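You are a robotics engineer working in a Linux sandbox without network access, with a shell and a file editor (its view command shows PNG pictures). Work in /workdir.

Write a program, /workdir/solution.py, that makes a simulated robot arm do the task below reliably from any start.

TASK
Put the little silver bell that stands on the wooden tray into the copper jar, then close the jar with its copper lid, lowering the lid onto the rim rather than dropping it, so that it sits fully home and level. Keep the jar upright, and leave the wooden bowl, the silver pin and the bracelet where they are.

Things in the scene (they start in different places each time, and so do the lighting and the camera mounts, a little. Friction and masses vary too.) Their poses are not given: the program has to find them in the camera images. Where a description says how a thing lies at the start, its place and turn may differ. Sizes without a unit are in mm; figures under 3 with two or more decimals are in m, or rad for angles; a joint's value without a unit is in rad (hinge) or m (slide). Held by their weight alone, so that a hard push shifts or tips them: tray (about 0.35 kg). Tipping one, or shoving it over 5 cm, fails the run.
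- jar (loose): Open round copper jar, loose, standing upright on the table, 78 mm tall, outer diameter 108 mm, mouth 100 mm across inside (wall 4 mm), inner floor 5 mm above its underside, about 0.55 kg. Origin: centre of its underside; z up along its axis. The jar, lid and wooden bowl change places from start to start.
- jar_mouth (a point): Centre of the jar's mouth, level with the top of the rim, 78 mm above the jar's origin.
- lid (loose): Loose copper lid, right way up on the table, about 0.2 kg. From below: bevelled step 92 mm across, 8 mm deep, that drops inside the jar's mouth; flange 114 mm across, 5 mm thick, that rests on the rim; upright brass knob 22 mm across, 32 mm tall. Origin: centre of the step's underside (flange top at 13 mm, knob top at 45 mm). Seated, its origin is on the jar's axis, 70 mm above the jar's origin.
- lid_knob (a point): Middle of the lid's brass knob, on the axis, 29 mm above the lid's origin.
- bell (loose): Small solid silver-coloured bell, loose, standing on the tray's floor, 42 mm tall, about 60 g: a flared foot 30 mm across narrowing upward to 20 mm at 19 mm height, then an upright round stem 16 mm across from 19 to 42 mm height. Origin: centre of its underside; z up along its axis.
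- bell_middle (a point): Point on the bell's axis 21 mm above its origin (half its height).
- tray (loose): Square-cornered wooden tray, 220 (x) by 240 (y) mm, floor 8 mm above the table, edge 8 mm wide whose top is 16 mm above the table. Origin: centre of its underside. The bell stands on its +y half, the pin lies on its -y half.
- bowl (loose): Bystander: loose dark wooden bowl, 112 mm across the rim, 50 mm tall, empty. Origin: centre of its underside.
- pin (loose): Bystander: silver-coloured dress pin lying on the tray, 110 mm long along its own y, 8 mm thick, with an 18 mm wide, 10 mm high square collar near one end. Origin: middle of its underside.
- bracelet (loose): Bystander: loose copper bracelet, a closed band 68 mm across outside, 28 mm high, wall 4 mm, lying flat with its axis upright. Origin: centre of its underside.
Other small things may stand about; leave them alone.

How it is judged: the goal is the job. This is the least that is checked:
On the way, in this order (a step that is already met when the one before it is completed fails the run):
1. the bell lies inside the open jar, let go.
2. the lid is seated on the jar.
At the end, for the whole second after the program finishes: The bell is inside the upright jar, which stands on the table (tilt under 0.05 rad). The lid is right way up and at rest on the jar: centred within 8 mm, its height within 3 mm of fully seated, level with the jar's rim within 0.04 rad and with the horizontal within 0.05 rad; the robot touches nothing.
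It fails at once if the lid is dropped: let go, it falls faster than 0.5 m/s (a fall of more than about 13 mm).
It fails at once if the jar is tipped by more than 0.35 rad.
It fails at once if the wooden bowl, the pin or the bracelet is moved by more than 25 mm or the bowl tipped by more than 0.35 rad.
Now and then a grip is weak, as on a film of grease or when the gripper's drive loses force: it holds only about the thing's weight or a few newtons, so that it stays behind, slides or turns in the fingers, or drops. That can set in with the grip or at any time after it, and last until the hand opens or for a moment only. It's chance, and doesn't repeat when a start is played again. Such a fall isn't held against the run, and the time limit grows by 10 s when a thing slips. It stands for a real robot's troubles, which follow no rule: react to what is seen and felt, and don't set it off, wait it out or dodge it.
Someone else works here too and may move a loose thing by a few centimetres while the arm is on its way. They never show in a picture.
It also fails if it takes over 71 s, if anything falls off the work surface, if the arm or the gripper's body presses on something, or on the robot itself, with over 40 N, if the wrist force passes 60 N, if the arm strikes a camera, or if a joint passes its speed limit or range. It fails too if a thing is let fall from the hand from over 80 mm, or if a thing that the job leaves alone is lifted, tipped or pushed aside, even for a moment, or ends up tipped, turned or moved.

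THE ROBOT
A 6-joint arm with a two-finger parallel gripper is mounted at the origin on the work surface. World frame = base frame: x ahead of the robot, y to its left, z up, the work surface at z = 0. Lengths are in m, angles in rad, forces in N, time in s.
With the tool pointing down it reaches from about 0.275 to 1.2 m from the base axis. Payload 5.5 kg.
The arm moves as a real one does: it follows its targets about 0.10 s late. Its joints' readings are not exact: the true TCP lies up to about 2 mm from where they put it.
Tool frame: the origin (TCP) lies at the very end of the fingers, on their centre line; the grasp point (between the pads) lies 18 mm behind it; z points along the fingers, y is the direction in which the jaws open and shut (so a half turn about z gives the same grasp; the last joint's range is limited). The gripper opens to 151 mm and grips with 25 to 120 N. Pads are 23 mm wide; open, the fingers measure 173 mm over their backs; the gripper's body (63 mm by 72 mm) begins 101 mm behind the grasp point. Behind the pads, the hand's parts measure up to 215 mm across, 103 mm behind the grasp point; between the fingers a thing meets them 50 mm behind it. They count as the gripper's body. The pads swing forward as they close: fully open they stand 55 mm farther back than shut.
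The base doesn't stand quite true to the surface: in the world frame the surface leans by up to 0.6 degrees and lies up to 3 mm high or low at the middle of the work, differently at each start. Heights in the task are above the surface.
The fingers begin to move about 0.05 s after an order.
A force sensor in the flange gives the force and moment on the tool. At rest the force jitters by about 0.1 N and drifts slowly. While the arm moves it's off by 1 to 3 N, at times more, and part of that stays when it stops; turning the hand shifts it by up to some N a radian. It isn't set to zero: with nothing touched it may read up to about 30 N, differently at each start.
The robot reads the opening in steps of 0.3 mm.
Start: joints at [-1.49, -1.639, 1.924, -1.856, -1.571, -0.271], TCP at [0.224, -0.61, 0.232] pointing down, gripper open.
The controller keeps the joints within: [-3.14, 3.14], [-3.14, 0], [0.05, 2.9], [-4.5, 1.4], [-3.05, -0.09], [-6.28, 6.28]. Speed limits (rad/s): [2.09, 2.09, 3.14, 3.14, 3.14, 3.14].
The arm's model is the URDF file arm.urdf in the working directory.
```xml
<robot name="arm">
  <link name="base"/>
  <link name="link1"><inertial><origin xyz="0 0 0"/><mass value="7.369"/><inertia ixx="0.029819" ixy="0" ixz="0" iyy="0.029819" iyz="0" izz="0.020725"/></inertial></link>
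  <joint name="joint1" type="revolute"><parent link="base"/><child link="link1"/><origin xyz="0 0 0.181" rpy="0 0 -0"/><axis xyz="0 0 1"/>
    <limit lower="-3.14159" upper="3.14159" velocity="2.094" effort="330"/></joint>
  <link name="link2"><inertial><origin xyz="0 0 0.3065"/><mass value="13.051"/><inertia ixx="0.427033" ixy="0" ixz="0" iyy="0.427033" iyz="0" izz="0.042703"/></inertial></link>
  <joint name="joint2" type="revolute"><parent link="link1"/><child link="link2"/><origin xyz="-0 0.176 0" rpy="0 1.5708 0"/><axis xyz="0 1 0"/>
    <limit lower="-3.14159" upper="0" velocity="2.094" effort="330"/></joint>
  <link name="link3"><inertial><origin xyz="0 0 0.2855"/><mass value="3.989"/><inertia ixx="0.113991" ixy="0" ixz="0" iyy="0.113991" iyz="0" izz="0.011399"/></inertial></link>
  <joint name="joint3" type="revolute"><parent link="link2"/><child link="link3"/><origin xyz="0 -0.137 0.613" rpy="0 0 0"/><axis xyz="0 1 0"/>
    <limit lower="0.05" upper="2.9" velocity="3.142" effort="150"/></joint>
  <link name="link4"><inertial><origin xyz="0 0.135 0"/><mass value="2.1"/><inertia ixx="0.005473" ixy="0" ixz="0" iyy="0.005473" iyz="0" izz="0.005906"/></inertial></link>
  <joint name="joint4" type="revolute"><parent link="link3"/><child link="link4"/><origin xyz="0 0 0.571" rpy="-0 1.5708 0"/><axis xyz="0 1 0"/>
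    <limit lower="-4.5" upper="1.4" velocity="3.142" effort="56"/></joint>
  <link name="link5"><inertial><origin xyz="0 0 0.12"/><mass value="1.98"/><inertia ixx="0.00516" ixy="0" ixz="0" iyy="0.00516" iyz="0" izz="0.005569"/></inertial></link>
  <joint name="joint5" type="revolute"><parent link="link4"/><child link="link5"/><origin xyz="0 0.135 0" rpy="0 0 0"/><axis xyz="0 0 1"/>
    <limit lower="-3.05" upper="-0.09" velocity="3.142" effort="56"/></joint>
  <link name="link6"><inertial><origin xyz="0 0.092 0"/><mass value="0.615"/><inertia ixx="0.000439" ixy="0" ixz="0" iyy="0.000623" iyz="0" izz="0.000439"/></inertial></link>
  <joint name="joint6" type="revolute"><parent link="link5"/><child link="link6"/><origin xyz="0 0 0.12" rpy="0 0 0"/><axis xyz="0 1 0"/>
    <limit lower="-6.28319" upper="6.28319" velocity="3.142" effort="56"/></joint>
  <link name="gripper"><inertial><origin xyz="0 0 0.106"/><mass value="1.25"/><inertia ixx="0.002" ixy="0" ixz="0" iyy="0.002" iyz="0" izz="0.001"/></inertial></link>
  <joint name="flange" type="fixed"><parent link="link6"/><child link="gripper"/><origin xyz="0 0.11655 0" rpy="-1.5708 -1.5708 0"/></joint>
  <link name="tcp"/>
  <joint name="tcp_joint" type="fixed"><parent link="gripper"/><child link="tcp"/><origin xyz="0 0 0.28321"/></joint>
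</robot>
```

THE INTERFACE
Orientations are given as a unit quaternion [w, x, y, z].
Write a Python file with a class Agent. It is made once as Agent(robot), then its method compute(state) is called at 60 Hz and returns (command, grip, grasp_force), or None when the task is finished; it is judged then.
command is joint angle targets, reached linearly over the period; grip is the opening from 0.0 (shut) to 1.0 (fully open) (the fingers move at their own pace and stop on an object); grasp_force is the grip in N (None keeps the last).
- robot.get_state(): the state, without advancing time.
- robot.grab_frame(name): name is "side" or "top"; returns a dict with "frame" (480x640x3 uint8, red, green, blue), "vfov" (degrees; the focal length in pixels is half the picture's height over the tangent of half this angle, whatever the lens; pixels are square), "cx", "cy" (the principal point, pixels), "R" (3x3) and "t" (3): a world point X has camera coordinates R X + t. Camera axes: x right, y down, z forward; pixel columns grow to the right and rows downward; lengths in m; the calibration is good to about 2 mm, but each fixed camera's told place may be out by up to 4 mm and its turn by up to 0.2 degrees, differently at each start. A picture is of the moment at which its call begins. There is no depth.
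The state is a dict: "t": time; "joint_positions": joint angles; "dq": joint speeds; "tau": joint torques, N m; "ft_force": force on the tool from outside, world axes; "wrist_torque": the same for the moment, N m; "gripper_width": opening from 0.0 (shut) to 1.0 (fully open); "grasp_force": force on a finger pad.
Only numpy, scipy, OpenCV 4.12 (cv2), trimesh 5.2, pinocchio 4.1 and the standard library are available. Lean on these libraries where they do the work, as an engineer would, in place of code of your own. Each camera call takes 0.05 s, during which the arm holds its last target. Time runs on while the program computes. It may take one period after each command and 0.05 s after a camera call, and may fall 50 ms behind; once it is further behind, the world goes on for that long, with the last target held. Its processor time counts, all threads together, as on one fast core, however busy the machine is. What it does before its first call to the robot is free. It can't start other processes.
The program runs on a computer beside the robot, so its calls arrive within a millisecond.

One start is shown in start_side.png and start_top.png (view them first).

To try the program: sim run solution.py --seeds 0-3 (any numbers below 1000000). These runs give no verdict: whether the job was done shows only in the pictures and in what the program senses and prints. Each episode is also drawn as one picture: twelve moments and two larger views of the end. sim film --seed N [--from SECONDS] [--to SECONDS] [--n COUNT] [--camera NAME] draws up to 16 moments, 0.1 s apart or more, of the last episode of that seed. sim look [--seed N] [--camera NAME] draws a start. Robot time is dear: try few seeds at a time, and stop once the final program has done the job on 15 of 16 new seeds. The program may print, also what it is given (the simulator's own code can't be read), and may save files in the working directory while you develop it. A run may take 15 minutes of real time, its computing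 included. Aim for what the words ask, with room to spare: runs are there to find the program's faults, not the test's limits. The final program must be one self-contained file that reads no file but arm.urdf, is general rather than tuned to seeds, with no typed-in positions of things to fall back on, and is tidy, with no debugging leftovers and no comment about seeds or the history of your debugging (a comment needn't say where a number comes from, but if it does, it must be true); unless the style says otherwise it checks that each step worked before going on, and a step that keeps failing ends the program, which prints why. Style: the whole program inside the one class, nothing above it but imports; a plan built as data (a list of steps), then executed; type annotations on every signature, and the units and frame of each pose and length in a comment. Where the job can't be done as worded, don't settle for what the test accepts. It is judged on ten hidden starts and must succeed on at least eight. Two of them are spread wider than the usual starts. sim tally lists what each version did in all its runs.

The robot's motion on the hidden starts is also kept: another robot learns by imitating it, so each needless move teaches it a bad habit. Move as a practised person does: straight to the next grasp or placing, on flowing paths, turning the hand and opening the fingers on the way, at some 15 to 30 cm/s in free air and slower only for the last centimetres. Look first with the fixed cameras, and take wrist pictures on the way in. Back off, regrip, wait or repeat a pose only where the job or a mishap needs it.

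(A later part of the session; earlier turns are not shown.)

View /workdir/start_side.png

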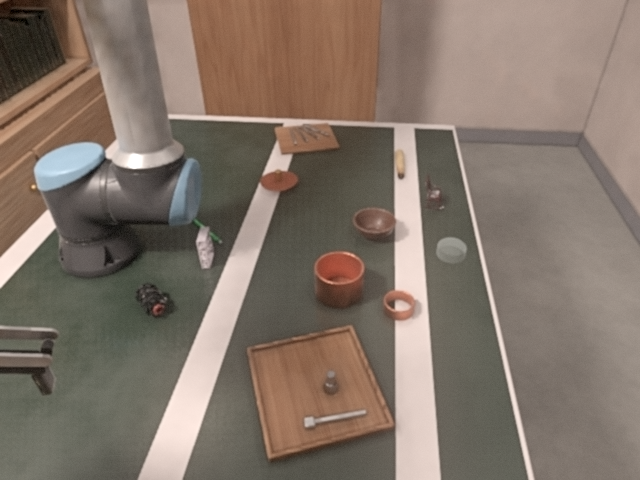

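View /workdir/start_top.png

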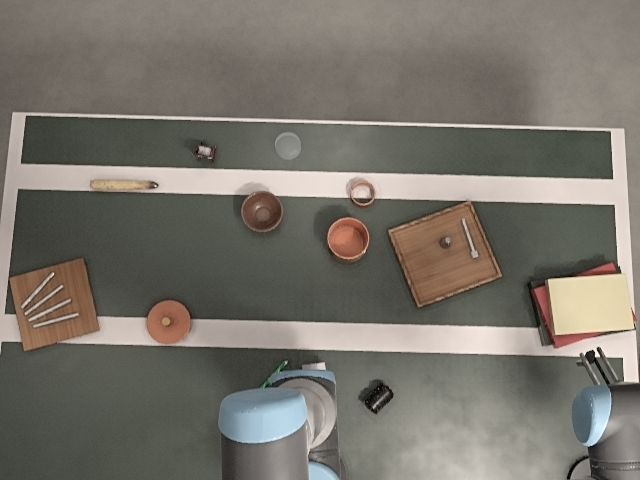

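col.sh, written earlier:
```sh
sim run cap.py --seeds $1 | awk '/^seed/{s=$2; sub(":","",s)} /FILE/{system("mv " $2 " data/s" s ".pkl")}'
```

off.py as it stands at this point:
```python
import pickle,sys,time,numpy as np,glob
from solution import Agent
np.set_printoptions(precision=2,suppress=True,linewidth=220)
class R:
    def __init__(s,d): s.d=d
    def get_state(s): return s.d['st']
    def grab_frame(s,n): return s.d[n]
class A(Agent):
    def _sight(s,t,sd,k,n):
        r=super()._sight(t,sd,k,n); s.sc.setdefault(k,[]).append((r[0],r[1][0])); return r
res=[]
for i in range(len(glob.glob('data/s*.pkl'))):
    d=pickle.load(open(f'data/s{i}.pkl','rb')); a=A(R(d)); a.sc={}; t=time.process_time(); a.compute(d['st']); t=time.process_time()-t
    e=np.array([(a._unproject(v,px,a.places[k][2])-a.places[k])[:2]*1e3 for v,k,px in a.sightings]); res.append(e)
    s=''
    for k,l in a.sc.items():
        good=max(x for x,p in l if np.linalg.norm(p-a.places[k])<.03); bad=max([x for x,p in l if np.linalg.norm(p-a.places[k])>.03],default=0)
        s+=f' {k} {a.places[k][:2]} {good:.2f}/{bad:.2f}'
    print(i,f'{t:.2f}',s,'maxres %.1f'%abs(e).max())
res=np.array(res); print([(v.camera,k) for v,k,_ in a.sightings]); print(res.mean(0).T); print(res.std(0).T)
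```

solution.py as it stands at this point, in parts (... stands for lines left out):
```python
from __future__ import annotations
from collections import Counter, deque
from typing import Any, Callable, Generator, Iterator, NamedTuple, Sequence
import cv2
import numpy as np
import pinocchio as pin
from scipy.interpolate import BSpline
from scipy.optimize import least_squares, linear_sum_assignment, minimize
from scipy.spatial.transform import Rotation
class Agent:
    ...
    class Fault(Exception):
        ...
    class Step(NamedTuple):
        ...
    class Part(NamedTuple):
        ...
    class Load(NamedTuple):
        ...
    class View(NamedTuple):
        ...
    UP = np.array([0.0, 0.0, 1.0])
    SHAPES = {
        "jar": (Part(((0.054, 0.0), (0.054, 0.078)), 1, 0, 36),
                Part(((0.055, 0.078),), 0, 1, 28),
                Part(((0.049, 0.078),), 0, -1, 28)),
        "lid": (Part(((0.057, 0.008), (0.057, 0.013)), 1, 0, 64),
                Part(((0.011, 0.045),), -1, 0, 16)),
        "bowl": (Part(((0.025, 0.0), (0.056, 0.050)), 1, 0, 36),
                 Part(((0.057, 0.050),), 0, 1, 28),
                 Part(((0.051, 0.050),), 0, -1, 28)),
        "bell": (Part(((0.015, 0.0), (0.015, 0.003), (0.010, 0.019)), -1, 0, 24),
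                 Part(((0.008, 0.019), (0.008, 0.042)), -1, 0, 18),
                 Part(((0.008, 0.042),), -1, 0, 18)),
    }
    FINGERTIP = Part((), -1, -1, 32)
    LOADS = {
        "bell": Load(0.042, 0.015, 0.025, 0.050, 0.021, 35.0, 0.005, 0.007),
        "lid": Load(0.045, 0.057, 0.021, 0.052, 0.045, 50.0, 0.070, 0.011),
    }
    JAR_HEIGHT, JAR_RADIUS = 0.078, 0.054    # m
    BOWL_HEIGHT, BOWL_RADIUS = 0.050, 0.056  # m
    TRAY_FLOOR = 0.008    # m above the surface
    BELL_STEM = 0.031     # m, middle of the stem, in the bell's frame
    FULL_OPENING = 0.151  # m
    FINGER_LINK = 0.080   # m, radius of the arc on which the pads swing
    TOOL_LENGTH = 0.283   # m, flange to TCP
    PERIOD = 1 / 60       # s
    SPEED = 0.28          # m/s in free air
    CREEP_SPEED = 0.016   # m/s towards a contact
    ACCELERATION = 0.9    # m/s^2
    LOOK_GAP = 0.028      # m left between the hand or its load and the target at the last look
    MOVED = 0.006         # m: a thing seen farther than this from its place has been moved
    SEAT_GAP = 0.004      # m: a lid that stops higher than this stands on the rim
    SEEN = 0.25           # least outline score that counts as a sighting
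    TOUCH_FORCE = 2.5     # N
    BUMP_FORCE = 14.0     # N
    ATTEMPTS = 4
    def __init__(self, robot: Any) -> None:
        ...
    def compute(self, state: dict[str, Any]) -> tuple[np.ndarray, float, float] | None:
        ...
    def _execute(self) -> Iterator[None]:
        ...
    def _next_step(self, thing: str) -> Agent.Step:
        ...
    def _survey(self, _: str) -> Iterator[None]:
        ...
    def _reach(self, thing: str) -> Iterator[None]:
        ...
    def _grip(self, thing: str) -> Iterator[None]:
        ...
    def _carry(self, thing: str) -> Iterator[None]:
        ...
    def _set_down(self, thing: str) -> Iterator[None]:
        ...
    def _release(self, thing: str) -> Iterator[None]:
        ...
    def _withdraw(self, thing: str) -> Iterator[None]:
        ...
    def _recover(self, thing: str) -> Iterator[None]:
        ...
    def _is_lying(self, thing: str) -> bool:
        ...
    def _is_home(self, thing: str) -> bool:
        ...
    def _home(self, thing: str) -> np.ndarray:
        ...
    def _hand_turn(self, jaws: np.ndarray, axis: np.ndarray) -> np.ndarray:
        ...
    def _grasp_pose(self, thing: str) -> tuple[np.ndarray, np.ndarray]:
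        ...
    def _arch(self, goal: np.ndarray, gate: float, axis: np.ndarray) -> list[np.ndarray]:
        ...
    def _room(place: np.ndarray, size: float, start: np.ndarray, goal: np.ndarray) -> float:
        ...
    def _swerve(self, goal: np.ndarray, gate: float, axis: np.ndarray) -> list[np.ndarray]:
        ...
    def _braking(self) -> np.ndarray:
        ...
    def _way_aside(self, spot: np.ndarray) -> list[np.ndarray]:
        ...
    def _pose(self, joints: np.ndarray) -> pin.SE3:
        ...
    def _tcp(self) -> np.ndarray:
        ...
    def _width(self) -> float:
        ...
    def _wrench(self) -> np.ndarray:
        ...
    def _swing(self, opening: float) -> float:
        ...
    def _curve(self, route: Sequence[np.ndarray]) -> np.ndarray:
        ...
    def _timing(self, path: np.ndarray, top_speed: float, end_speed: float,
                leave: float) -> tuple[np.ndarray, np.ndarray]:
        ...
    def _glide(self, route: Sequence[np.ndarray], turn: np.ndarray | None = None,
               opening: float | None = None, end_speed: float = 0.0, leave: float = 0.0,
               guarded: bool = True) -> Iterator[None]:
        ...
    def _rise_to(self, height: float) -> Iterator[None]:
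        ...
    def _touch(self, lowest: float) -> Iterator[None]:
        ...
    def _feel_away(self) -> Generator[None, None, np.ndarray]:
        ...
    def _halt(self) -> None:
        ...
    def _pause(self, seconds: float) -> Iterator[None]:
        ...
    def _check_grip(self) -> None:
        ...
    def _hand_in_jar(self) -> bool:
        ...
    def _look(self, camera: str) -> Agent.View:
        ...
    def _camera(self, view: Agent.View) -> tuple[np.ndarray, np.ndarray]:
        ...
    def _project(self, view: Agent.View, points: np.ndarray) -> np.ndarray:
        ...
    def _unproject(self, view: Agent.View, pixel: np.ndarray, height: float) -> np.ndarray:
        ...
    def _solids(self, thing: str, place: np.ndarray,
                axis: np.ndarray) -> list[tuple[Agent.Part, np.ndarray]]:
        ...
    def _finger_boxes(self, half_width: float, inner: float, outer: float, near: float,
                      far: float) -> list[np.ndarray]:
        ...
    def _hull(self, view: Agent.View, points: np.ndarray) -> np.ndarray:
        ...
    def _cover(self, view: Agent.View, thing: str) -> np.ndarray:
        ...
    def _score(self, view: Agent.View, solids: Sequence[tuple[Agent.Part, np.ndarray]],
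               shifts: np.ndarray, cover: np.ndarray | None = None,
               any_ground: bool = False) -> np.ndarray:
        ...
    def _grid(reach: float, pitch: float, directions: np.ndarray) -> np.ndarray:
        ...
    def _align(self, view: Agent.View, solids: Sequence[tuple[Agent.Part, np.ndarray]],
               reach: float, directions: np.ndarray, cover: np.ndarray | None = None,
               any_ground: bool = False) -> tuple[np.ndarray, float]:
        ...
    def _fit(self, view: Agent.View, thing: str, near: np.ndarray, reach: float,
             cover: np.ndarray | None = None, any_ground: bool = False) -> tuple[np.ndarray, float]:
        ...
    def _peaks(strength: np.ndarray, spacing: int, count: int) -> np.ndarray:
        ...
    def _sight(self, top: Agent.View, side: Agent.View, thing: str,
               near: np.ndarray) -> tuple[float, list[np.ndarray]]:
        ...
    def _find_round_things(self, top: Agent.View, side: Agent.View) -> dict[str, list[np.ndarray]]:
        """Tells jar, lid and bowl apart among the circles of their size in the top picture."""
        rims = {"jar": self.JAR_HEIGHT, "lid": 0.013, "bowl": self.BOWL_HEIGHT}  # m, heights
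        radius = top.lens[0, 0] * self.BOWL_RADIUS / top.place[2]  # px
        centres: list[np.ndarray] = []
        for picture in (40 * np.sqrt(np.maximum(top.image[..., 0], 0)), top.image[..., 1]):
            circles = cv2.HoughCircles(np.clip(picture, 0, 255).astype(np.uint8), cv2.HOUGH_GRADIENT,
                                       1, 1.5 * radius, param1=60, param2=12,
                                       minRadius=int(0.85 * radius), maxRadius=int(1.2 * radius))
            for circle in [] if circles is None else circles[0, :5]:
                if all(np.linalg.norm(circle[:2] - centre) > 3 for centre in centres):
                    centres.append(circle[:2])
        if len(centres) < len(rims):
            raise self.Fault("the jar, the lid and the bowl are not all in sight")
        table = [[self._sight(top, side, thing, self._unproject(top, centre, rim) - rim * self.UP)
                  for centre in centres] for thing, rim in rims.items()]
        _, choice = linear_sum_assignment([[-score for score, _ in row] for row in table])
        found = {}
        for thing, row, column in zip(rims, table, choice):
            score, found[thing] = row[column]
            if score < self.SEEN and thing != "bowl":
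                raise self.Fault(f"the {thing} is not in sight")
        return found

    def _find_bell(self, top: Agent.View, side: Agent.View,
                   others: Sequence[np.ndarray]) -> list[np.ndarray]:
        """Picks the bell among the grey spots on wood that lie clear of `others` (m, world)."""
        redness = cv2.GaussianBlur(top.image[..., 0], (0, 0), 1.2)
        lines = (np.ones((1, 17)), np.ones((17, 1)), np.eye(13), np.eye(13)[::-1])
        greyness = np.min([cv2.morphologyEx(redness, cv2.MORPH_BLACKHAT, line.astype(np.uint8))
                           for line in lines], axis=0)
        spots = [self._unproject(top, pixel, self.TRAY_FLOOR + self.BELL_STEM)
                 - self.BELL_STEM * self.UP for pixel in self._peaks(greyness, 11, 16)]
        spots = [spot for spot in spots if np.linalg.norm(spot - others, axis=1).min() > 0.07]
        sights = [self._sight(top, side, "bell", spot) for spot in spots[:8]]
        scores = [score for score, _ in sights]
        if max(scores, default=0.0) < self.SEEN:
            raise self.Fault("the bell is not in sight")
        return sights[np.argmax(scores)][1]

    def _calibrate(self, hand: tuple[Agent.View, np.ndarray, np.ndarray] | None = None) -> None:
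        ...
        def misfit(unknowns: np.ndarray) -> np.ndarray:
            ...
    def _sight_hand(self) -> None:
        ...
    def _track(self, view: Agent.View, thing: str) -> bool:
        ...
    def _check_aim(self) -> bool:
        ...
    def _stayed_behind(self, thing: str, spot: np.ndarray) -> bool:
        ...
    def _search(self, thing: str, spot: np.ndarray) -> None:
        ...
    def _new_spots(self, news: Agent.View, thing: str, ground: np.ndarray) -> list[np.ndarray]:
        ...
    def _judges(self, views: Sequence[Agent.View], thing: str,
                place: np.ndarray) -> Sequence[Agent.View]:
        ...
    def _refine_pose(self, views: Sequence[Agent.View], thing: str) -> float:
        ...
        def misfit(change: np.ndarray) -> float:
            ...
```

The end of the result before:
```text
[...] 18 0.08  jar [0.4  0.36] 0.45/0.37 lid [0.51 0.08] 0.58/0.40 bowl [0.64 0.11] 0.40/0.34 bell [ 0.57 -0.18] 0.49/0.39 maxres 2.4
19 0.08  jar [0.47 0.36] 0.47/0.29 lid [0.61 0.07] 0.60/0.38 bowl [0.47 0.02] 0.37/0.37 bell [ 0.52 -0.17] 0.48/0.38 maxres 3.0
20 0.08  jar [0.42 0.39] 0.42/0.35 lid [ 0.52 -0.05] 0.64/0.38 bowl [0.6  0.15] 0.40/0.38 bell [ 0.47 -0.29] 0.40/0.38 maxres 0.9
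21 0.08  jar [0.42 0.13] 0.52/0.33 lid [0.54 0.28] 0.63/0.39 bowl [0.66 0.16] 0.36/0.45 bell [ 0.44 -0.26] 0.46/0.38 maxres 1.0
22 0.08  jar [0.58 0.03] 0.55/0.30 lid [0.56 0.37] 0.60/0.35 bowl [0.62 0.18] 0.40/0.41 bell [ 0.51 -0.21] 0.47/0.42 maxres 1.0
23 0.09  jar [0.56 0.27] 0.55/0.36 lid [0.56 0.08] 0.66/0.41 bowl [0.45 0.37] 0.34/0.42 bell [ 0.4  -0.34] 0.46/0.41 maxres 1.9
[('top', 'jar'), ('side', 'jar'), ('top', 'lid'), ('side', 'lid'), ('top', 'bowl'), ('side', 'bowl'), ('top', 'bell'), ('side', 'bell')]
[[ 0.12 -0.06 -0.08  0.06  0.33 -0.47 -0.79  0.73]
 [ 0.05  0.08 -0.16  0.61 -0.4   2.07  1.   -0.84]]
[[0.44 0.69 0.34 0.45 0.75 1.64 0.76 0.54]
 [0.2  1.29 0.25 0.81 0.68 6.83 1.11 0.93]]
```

```bash
cd /workdir; cat > p.py <<'E'
s=open('solution.py').read()
a=s.index('        centres: list[np.ndarray] = []'); b=s.index('        if len(centres) < len(rims)')
s=s[:a]+'''        offsets = np.arange(-round(1.3 * radius), round(1.3 * radius) + 1)  # px
        across, down = np.meshgrid(offsets, offsets)
        ring = -np.exp(-(np.hypot(across, down) - radius) ** 2 / 4)
        slopes = top.edges.reshape(*top.image.shape, 2)
        slopes = (slopes / (np.hypot(slopes[:, :, :1], slopes[:, :, 1:]) + np.float32([2, 20]))
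                  @ np.float32([1.0, 0.5]))
        roundness = (cv2.filter2D(slopes[..., 0], -1, ring * across)
                     + cv2.filter2D(slopes[..., 1], -1, ring * down))
        centres = self._peaks(roundness, 2 * round(1.2 * radius) + 1, 6)
'''+s[b:]
a=s.index('        """Picks the bell among'); b=s.index('        if max(scores, default=0.0)')
s=s[:a]+'''        """Picks the bell among the grey spots ringed by wood, clear of `others` (m, world)."""
        hue = cv2.GaussianBlur(top.image[..., 0] / (top.image[..., 1] + 20), (0, 0), 0.7)
        ring = cv2.circle(np.zeros((19, 19), np.uint8), (9, 9), 8, 1, 2)
        greyness = cv2.erode(hue, ring) - hue
        sights, scores = [], []
        for pixel in self._peaks(greyness, 11, 6):
            spot = self._unproject(top, pixel, self.TRAY_FLOOR + self.BELL_STEM) - self.BELL_STEM * self.UP
            if np.linalg.norm(spot - others, axis=1).min() > 0.07:
                sights.append(self._sight(top, side, "bell", spot))
                scores.append(sights[-1][0] + greyness[pixel[1], pixel[0]])
'''+s[b:]
open('solution.py','w').write(s)
E
python3 p.py; bash col.sh 24-71; python3 - <<'E'
s=open('off.py').read()
s=s.replace("res=[]","    def _peaks(s,m,a,b):\n        p=Agent._peaks(m,a,b); s.pk.append(m[p[:,1],p[:,0]][:5]/(1 if a==11 else 5000)); return p\nres=[]").replace("a.sc={};","a.sc={}; a.pk=[];").replace("%abs(e).max())","%abs(e).max(),*a.pk)")
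open('off.py','w').write(s)
E
OMP_NUM_THREADS=1 python3 off.py
```

```text
0 0.12  jar [0.63 0.19] 0.58/0.33 lid [0.51 0.31] 0.67/0.41 bowl [0.44 0.06] 0.37/0.40 bell [ 0.44 -0.13] 0.53/0.42 maxres 2.7 [2.14 1.91 1.27 1.08 0.74] [0.2  0.17 0.16 0.12 0.03]
1 0.12  jar [0.57 0.32] 0.53/0.29 lid [0.69 0.05] 0.60/0.37 bowl [0.5  0.08] 0.46/0.49 bell [ 0.48 -0.33] 0.50/0.40 maxres 1.7 [1.87 1.78 1.38 1.03 0.78] [0.2  0.14 0.1  0.05 0.04]
2 0.11  jar [0.68 0.23] 0.57/0.34 lid [ 0.51 -0.03] 0.69/0.45 bowl [0.45 0.3 ] 0.40/0.37 bell [ 0.5  -0.23] 0.47/0.40 maxres 1.6 [1.94 1.62 1.27 1.01 0.69] [0.2  0.2  0.18 0.17 0.04]
3 0.12  jar [0.53 0.34] 0.55/0.32 lid [0.67 0.07] 0.65/0.39 bowl [0.42 0.03] 0.36/0.47 bell [ 0.57 -0.32] 0.43/0.40 maxres 1.2 [1.94 1.84 1.22 0.99 0.77] [0.21 0.15 0.15 0.15 0.05]
4 0.11  jar [0.64 0.06] 0.49/0.33 lid [ 0.56 -0.05] 0.63/0.38 bowl [0.52 0.29] 0.41/0.37 bell [ 0.61 -0.27] 0.44/0.37 maxres 1.8 [2.04 1.82 1.51 0.77 0.74] [0.18 0.15 0.14 0.1  0.09]
5 0.12  jar [ 0.42 -0.01] 0.55/0.33 lid [0.5  0.34] 0.67/0.41 bowl [0.61 0.13] 0.38/0.40 bell [ 0.66 -0.29] 0.44/0.38 maxres 1.7 [2.08 1.59 1.36 0.71 0.69] [0.2  0.17 0.15 0.15 0.04]
6 0.11  jar [0.56 0.09] 0.51/0.30 lid [0.45 0.39] 0.60/0.34 bowl [0.69 0.19] 0.34/0.35 bell [ 0.44 -0.17] 0.47/0.41 maxres 1.2 [1.88 1.81 1.11 0.98 0.74] [0.15 0.13 0.06 0.05 0.04]
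7 0.11  jar [0.68 0.06] 0.47/0.31 lid [0.5 0.4] 0.56/0.37 bowl [0.48 0.07] 0.39/0.35 bell [ 0.33 -0.32] 0.46/0.40 maxres 1.4 [1.98 1.61 1.39 0.94 0.71] [0.24 0.18 0.16 0.11 0.04]
8 0.12  jar [0.35 0.43] 0.40/0.35 lid [0.46 0.11] 0.61/0.35 bowl [0.66 0.13] 0.41/0.35 bell [ 0.5 -0.2] 0.43/0.38 maxres 1.9 [1.96 1.48 1.41 1.05 0.68] [0.17 0.16 0.07 0.07 0.05]
9 0.12  jar [0.59 0.14] 0.55/0.31 lid [0.51 0.27] 0.58/0.39 bowl [0.41 0.09] 0.38/0.39 bell [ 0.44 -0.11] 0.52/0.40 maxres 1.4 [2.01 1.83 1.17 1.09 0.77] [0.18 0.18 0.13 0.13 0.04]
10 0.12  jar [0.61 0.16] 0.48/0.36 lid [0.54 0.31] 0.53/0.33 bowl [0.49 0.02] 0.38/0.36 bell [ 0.44 -0.3 ] 0.44/0.49 maxres 2.7 [1.93 1.81 1.3  1.06 0.74] [0.19 0.15 0.06 0.05 0.05]
11 0.12  jar [0.6  0.26] 0.45/0.33 lid [0.54 0.07] 0.63/0.34 bowl [0.66 0.11] 0.34/0.36 bell [ 0.37 -0.25] 0.49/0.39 maxres 3.0 [1.99 1.78 1.18 1.05 0.75] [0.22 0.19 0.17 0.17 0.08]
12 0.11  jar [0.68 0.13] 0.47/0.32 lid [0.46 0.26] 0.60/0.40 bowl [0.49 0.08] 0.38/0.37 bell [ 0.42 -0.21] 0.50/0.42 maxres 1.6 [2.   1.57 1.32 0.93 0.77] [0.19 0.18 0.1  0.09 0.04]
13 0.12  jar [0.64 0.23] 0.55/0.34 lid [0.56 0.35] 0.58/0.41 bowl [0.52 0.03] 0.43/0.39 bell [ 0.55 -0.28] 0.49/0.43 maxres 1.7 [1.79 1.76 1.37 0.73 0.72] [0.17 0.12 0.07 0.04 0.03]
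14 0.12  jar [0.53 0.25] 0.51/0.33 lid [0.63 0.04] 0.63/0.38 bowl [0.45 0.04] 0.40/0.46 bell [ 0.6  -0.35] 0.45/0.39 maxres 1.7 [1.99 1.73 1.26 0.7  0.67] [0.18 0.13 0.09 0.07 0.05]
15 0.12  jar [0.44 0.24] 0.47/0.32 lid [ 0.58 -0.06] 0.61/0.38 bowl [0.64 0.16] 0.36/0.40 bell [ 0.46 -0.35] 0.48/0.38 maxres 2.7 [1.98 1.66 1.21 0.76 0.68] [0.19 0.16 0.14 0.11 0.04]
16 0.12  jar [0.54 0.16] 0.49/0.33 lid [0.42 0.23] 0.57/0.36 bowl [0.46 0.03] 0.42/0.37 bell [ 0.62 -0.18] 0.48/0.38 maxres 1.9 [1.78 1.74 1.42 0.8  0.78] [0.19 0.18 0.16 0.11 0.05]
17 0.12  jar [0.49 0.33] 0.51/0.30 lid [ 0.44 -0.08] 0.47/0.40 bowl [0.63 0.14] 0.47/0.39 bell [ 0.55 -0.31] 0.46/0.36 maxres 4.4 [1.76 1.75 1.46 1.03 0.76] [0.14 0.14 0.06 0.03 0.02]
18 0.11  jar [0.4  0.35] 0.45/0.36 lid [0.51 0.08] 0.58/0.40 bowl [0.64 0.11] 0.40/0.34 bell [ 0.57 -0.18] 0.49/0.39 maxres 2.3 [1.92 1.49 1.38 0.96 0.78] [0.22 0.2  0.17 0.17 0.07]
19 0.11  jar [0.47 0.36] 0.47/0.29 lid [0.61 0.07] 0.60/0.38 bowl [0.47 0.02] 0.37/0.38 bell [ 0.52 -0.17] 0.48/0.38 maxres 2.7 [1.91 1.65 1.26 0.89 0.7 ] [0.18 0.17 0.12 0.05 0.04]
20 0.11  jar [0.42 0.39] 0.42/0.35 lid [ 0.52 -0.05] 0.64/0.38 bowl [0.6  0.15] 0.40/0.38 bell [ 0.47 -0.29] 0.40/0.39 maxres 0.9 [2.04 1.6  1.35 0.96 0.76] [0.17 0.13 0.07 0.06 0.06]
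21 0.11  jar [0.42 0.13] 0.52/0.33 lid [0.54 0.28] 0.63/0.39 bowl [0.66 0.16] 0.36/0.45 bell [ 0.44 -0.26] 0.46/0.38 maxres 1.0 [2.11 1.69 1.03 0.93 0.73] [0.19 0.14 0.07 0.04 0.03]
22 0.11  jar [0.58 0.03] 0.55/0.30 lid [0.56 0.37] 0.60/0.35 bowl [0.62 0.18] 0.40/0.41 bell [ 0.51 -0.21] 0.47/0.41 maxres 0.9 [2.12 1.82 1.37 0.98 0.85] [0.24 0.19 0.18 0.1  0.05]
23 0.11  jar [0.56 0.27] 0.55/0.36 lid [0.56 0.08] 0.66/0.41 bowl [0.45 0.37] 0.34/0.42 bell [ 0.4  -0.34] 0.46/0.41 maxres 1.8 [2.07 1.87 1.28 0.77 0.67] [0.17 0.15 0.1  0.06 0.06]
24 0.11  jar [0.56 0.23] 0.61/0.36 lid [ 0.46 -0.05] 0.66/0.42 bowl [0.52 0.36] 0.34/0.60 bell [ 0.56 -0.38] 0.45/0.36 maxres 3.9 [2.03 1.88 1.09 1.03 0.83] [0.17 0.13 0.1  0.09 0.04]
25 0.11  jar [0.71 0.01] 0.45/0.33 lid [0.52 0.32] 0.59/0.40 bowl [ 0.43 -0.04] 0.34/0.34 bell [ 0.43 -0.28] 0.44/0.41 maxres 2.1 [1.93 1.49 1.18 0.73 0.68] [0.17 0.14 0.11 0.06 0.06]
26 0.11  jar [0.47 0.25] 0.53/0.31 lid [0.65 0.16] 0.60/0.39 bowl [ 0.47 -0.02] 0.36/0.42 bell [ 0.5  -0.34] 0.45/0.38 maxres 1.4 [1.92 1.85 1.15 1.05 0.77] [0.16 0.16 0.1  0.05 0.05]
27 0.11  jar [0.62 0.22] 0.54/0.34 lid [0.44 0.02] 0.62/0.39 bowl [0.51 0.35] 0.39/0.41 bell [ 0.49 -0.42] 0.47/0.37 maxres 1.2 [1.92 1.84 1.38 0.88 0.73] [0.18 0.17 0.16 0.16 0.07]
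28 0.11  jar [0.52 0.25] 0.50/0.32 lid [0.65 0.15] 0.59/0.40 bowl [0.46 0.06] 0.39/0.42 bell [ 0.6  -0.22] 0.47/0.42 maxres 1.6 [1.97 1.74 1.31 0.77 0.68] [0.18 0.15 0.14 0.06 0.03]
29 0.11  jar [0.66 0.22] 0.51/0.33 lid [0.55 0.11] 0.63/0.37 bowl [0.44 0.32] 0.31/0.38 bell [ 0.46 -0.41] 0.46/0.40 maxres 1.4 [2.07 1.66 1.18 1.03 0.71] [0.17 0.15 0.14 0.05 0.02]
30 0.11  jar [ 0.57 -0.06] 0.51/0.27 lid [0.57 0.35] 0.58/0.38 bowl [0.64 0.13] 0.42/0.42 bell [ 0.45 -0.35] 0.49/0.44 maxres 1.0 [2.05 1.83 1.48 0.96 0.81] [0.23 0.15 0.14 0.14 0.04]
31 0.12  jar [0.68 0.05] 0.48/0.32 lid [0.49 0.2 ] 0.58/0.38 bowl [ 0.5  -0.04] 0.42/0.38 bell [ 0.59 -0.25] 0.43/0.36 maxres 1.2 [1.86 1.58 1.39 1.07 0.76] [0.16 0.16 0.15 0.15 0.04]
32 0.12  jar [0.56 0.4 ] 0.53/0.33 lid [ 0.54 -0.06] 0.55/0.35 bowl [0.63 0.19] 0.43/0.34 bell [ 0.58 -0.3 ] 0.47/0.39 maxres 1.7 [2.02 1.64 1.43 0.8  0.77] [0.18 0.16 0.15 0.06 0.04]
33 0.12  jar [0.71 0.06] 0.42/0.32 lid [0.47 0.35] 0.60/0.37 bowl [ 0.48 -0.01] 0.44/0.40 bell [ 0.52 -0.22] 0.47/0.37 maxres 1.2 [2.05 1.56 1.51 0.77 0.74] [0.19 0.16 0.07 0.05 0.05]
34 0.12  jar [0.37 0.37] 0.40/0.30 lid [0.45 0.14] 0.56/0.34 bowl [0.65 0.13] 0.36/0.30 bell [ 0.34 -0.27] 0.44/0.42 maxres 1.7 [1.87 1.35 1.17 0.75 0.69] [0.19 0.13 0.08 0.04 0.04]
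35 0.12  jar [ 0.54 -0.06] 0.56/0.27 lid [0.41 0.35] 0.60/0.38 bowl [0.65 0.07] 0.35/0.49 bell [ 0.59 -0.36] 0.43/0.37 maxres 0.9 [1.84 1.71 1.22 0.72 0.72] [0.14 0.12 0.04 0.04 0.03]
36 0.12  jar [0.45 0.03] 0.53/0.33 lid [0.63 0.07] 0.61/0.37 bowl [0.47 0.32] 0.36/0.38 bell [ 0.62 -0.15] 0.49/0.40 maxres 1.7 [2.01 1.68 1.28 0.89 0.74] [0.17 0.13 0.06 0.04 0.02]
37 0.12  jar [0.64 0.02] 0.58/0.32 lid [0.46 0.09] 0.47/0.39 bowl [0.42 0.29] 0.34/0.45 bell [ 0.49 -0.25] 0.50/0.43 maxres 1.2 [2.02 1.85 1.19 1.04 0.77] [0.16 0.11 0.1  0.1  0.08]
38 0.12  jar [0.59 0.33] 0.49/0.36 lid [0.47 0.1 ] 0.59/0.37 bowl [0.66 0.09] 0.40/0.37 bell [ 0.66 -0.2 ] 0.48/0.43 maxres 1.1 [1.9  1.74 1.35 0.78 0.76] [0.17 0.15 0.13 0.12 0.03]
39 0.11  jar [0.41 0.11] 0.43/0.30 lid [0.66 0.05] 0.57/0.35 bowl [0.55 0.34] 0.32/0.34 bell [ 0.57 -0.35] 0.50/0.42 maxres 1.3 [1.93 1.49 1.27 0.76 0.73] [0.21 0.18 0.16 0.16 0.04]
40 0.11  jar [ 0.44 -0.06] 0.57/0.31 lid [0.67 0.08] 0.65/0.43 bowl [0.45 0.37] 0.36/0.36 bell [ 0.45 -0.35] 0.49/0.43 maxres 3.3 [1.77 1.64 1.17 1.   0.78] [0.17 0.14 0.06 0.03 0.03]
41 0.11  jar [0.58 0.1 ] 0.53/0.30 lid [0.48 0.42] 0.56/0.37 bowl [0.76 0.28] 0.33/0.47 bell [ 0.44 -0.19] 0.48/0.38 maxres 2.7 [1.99 1.81 1.02 0.85 0.74] [0.19 0.17 0.15 0.13 0.05]
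42 0.11  jar [0.66 0.15] 0.51/0.34 lid [ 0.54 -0.03] 0.62/0.38 bowl [0.48 0.29] 0.37/0.37 bell [ 0.45 -0.26] 0.44/0.40 maxres 1.8 [1.97 1.58 1.24 0.81 0.68] [0.15 0.14 0.1  0.06 0.05]
43 0.11  jar [ 0.5  -0.11] 0.59/0.33 lid [0.6  0.11] 0.61/0.40 bowl [0.46 0.31] 0.46/0.51 bell [ 0.43 -0.29] 0.49/0.43 maxres 1.1 [1.94 1.81 1.56 1.05 0.73] [0.18 0.15 0.09 0.04 0.04]
44 0.11  jar [0.46 0.11] 0.50/0.33 lid [0.63 0.07] 0.65/0.37 bowl [0.46 0.35] 0.36/0.47 bell [ 0.49 -0.13] 0.49/0.37 maxres 1.6 [1.98 1.72 1.3  1.03 0.77] [0.26 0.18 0.17 0.05 0.05]
45 0.11  jar [0.57 0.07] 0.58/0.40 lid [0.44 0.37] 0.60/0.37 bowl [ 0.44 -0.02] 0.40/0.38 bell [ 0.47 -0.37] 0.48/0.44 maxres 1.6 [1.87 1.86 1.45 0.94 0.82] [0.17 0.13 0.1  0.07 0.07]
46 0.11  jar [0.66 0.03] 0.50/0.32 lid [ 0.51 -0.02] 0.59/0.36 bowl [0.52 0.33] 0.42/0.37 bell [ 0.35 -0.37] 0.44/0.48 maxres 2.0 [1.97 1.75 1.53 0.96 0.76] [0.18 0.12 0.12 0.07 0.05]
47 0.11  jar [0.57 0.41] 0.51/0.34 lid [0.55 0.16] 0.62/0.38 bowl [0.48 0.01] 0.45/0.47 bell [ 0.59 -0.23] 0.48/0.41 maxres 1.5 [2.05 1.81 1.39 0.96 0.81] [0.2  0.19 0.17 0.05 0.04]
48 0.11  jar [0.52 0.25] 0.60/0.34 lid [ 0.43 -0.08] 0.63/0.39 bowl [0.63 0.15] 0.42/0.42 bell [ 0.43 -0.4 ] 0.45/0.40 maxres 0.9 [1.87 1.83 1.43 1.01 0.72] [0.19 0.18 0.16 0.09 0.04]
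49 0.11  jar [0.54 0.07] 0.53/0.29 lid [0.68 0.09] 0.62/0.34 bowl [0.47 0.29] 0.32/0.38 bell [ 0.57 -0.2 ] 0.43/0.37 maxres 2.9 [1.81 1.68 1.18 0.92 0.7 ] [0.17 0.16 0.15 0.13 0.03]
50 0.11  jar [0.71 0.02] 0.45/0.28 lid [0.42 0.29] 0.59/0.40 bowl [0.52 0.02] 0.40/0.40 bell [ 0.38 -0.36] 0.43/0.43 maxres 3.2 [1.84 1.66 1.38 0.96 0.75] [0.16 0.16 0.1  0.05 0.04]
51 0.11  jar [0.48 0.37] 0.55/0.36 lid [0.45 0.13] 0.65/0.41 bowl [0.69 0.1 ] 0.40/0.44 bell [ 0.53 -0.33] 0.50/0.40 maxres 1.3 [1.94 1.78 1.23 1.07 0.75] [0.18 0.16 0.12 0.07 0.05]
52 0.11  jar [0.39 0.26] 0.42/0.38 lid [0.68 0.14] 0.58/0.39 bowl [0.48 0.02] 0.42/0.32 bell [ 0.49 -0.25] 0.49/0.38 maxres 2.2 [1.9  1.46 1.43 0.92 0.78] [0.18 0.15 0.1  0.06 0.04]
53 0.11  jar [0.55 0.36] 0.49/0.34 lid [0.54 0.04] 0.62/0.38 bowl [0.64 0.16] 0.37/0.39 bell [ 0.61 -0.24] 0.48/0.44 maxres 1.2 [2.06 1.84 1.33 0.94 0.79] [0.17 0.17 0.08 0.07 0.04]
54 0.12  jar [0.41 0.08] 0.45/0.34 lid [0.58 0.21] 0.60/0.36 bowl [0.5  0.32] 0.39/0.34 bell [ 0.53 -0.18] 0.49/0.37 maxres 1.3 [1.94 1.49 1.33 0.91 0.77] [0.18 0.15 0.05 0.05 0.05]
55 0.11  jar [0.57 0.1 ] 0.56/0.34 lid [0.47 0.22] 0.62/0.38 bowl [0.71 0.2 ] 0.35/0.40 bell [ 0.55 -0.32] 0.47/0.37 maxres 2.5 [2.06 1.91 1.06 1.06 0.76] [0.18 0.17 0.1  0.04 0.04]
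56 0.11  jar [0.65 0.15] 0.54/0.35 lid [0.46 0.23] 0.62/0.38 bowl [ 0.49 -0.  ] 0.43/0.38 bell [ 0.55 -0.19] 0.48/0.40 maxres 1.5 [1.98 1.77 1.38 1.02 0.73] [0.18 0.15 0.08 0.08 0.04]
57 0.11  jar [0.49 0.27] 0.54/0.32 lid [ 0.53 -0.1 ] 0.67/0.39 bowl [0.62 0.13] 0.49/0.40 bell [ 0.6 -0.3] 0.48/0.38 maxres 1.0 [2.02 1.82 1.57 1.08 0.77] [0.16 0.16 0.15 0.14 0.05]
58 0.11  jar [0.7  0.05] 0.41/0.32 lid [0.45 0.13] 0.59/0.36 bowl [0.52 0.37] 0.40/0.36 bell [ 0.58 -0.41] 0.46/0.40 maxres 1.7 [1.93 1.52 1.48 1.06 0.73] [0.15 0.14 0.09 0.08 0.05]
59 0.12  jar [0.46 0.05] 0.57/0.34 lid [0.6  0.04] 0.64/0.40 bowl [0.5  0.32] 0.39/0.43 bell [0.27 0.08] 0.40/0.47 maxres 15.8 [2.07 1.82 1.4  0.93 0.77] [0.26 0.18 0.18 0.14 0.05]
60 0.12  jar [ 0.47 -0.1 ] 0.54/0.30 lid [0.55 0.14] 0.58/0.39 bowl [0.48 0.29] 0.36/0.39 bell [ 0.55 -0.4 ] 0.45/0.42 maxres 1.9 [1.88 1.73 1.28 0.89 0.69] [0.16 0.14 0.06 0.06 0.03]
61 0.12  jar [0.55 0.15] 0.56/0.28 lid [0.41 0.32] 0.57/0.37 bowl [0.69 0.2 ] 0.39/0.47 bell [ 0.54 -0.24] 0.49/0.41 maxres 1.1 [1.89 1.83 1.15 0.97 0.8 ] [0.19 0.18 0.18 0.11 0.07]
62 0.12  jar [0.54 0.03] 0.48/0.28 lid [0.4  0.22] 0.61/0.36 bowl [0.66 0.14] 0.41/0.40 bell [ 0.64 -0.26] 0.47/0.39 maxres 1.2 [1.75 1.63 1.41 0.83 0.77] [0.19 0.15 0.12 0.09 0.07]
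63 0.12  jar [ 0.43 -0.06] 0.57/0.37 lid [0.59 0.23] 0.64/0.40 bowl [0.46 0.32] 0.40/0.44 bell [ 0.5  -0.26] 0.48/0.40 maxres 1.6 [2.14 1.72 1.36 0.94 0.74] [0.19 0.14 0.06 0.04 0.04]
64 0.12  jar [0.56 0.19] 0.55/0.32 lid [0.34 0.4 ] 0.62/0.40 bowl [0.48 0.01] 0.48/0.43 bell [ 0.41 -0.26] 0.47/0.38 maxres 1.2 [1.89 1.89 1.57 1.09 0.82] [0.17 0.16 0.07 0.04 0.04]
65 0.11  jar [0.45 0.01] 0.54/0.26 lid [0.41 0.34] 0.58/0.40 bowl [0.68 0.12] 0.37/0.50 bell [ 0.36 -0.36] 0.50/0.42 maxres 2.8 [1.81 1.78 1.21 0.94 0.7 ] [0.18 0.16 0.06 0.05 0.04]
66 0.11  jar [0.43 0.02] 0.42/0.32 lid [0.64 0.09] 0.60/0.37 bowl [0.5  0.38] 0.39/0.36 bell [ 0.6  -0.22] 0.45/0.39 maxres 1.5 [2.03 1.74 1.49 1.03 0.76] [0.18 0.16 0.11 0.05 0.05]
67 0.11  jar [0.49 0.46] 0.48/0.35 lid [0.54 0.1 ] 0.68/0.43 bowl [ 0.45 -0.03] 0.46/0.37 bell [ 0.59 -0.19] 0.50/0.37 maxres 2.1 [2.06 1.9  1.44 1.06 0.71] [0.19 0.17 0.15 0.07 0.04]
68 0.11  jar [ 0.59 -0.01] 0.55/0.27 lid [0.71 0.16] 0.60/0.38 bowl [0.46 0.29] 0.38/0.40 bell [ 0.51 -0.26] 0.50/0.43 maxres 1.5 [1.84 1.68 1.32 0.9  0.84] [0.17 0.14 0.13 0.08 0.04]
69 0.11  jar [0.59 0.23] 0.47/0.32 lid [0.49 0.02] 0.57/0.34 bowl [0.45 0.35] 0.33/0.35 bell [ 0.53 -0.2 ] 0.45/0.36 maxres 1.3 [1.89 1.64 1.31 0.92 0.69] [0.18 0.15 0.09 0.05 0.04]
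70 0.11  jar [0.41 0.08] 0.46/0.28 lid [0.7  0.05] 0.58/0.37 bowl [0.53 0.33] 0.37/0.38 bell [ 0.62 -0.3 ] 0.43/0.40 maxres 1.5 [1.75 1.61 1.36 0.68 0.65] [0.17 0.14 0.14 0.11 0.05]
71 0.12  jar [0.57 0.31] 0.53/0.33 lid [0.48 0.09] 0.63/0.37 bowl [0.66 0.1 ] 0.34/0.46 bell [ 0.49 -0.2 ] 0.46/0.35 maxres 1.9 [1.96 1.8  1.05 0.96 0.66] [0.15 0.15 0.06 0.03 0.02]
[('top', 'jar'), ('side', 'jar'), ('top', 'lid'), ('side', 'lid'), ('top', 'bowl'), ('side', 'bowl'), ('top', 'bell'), ('side', 'bell')]
[[ 0.1  -0.06 -0.05 -0.01  0.11 -0.12 -0.41  0.49]
 [ 0.06 -0.13 -0.19  0.62 -0.21  0.64  0.76 -1.08]]
[[0.38 0.56 0.33 0.74 0.5  0.8  0.61 0.68]
 [0.24 0.97 0.23 0.81 0.38 1.15 0.67 1.93]]
```

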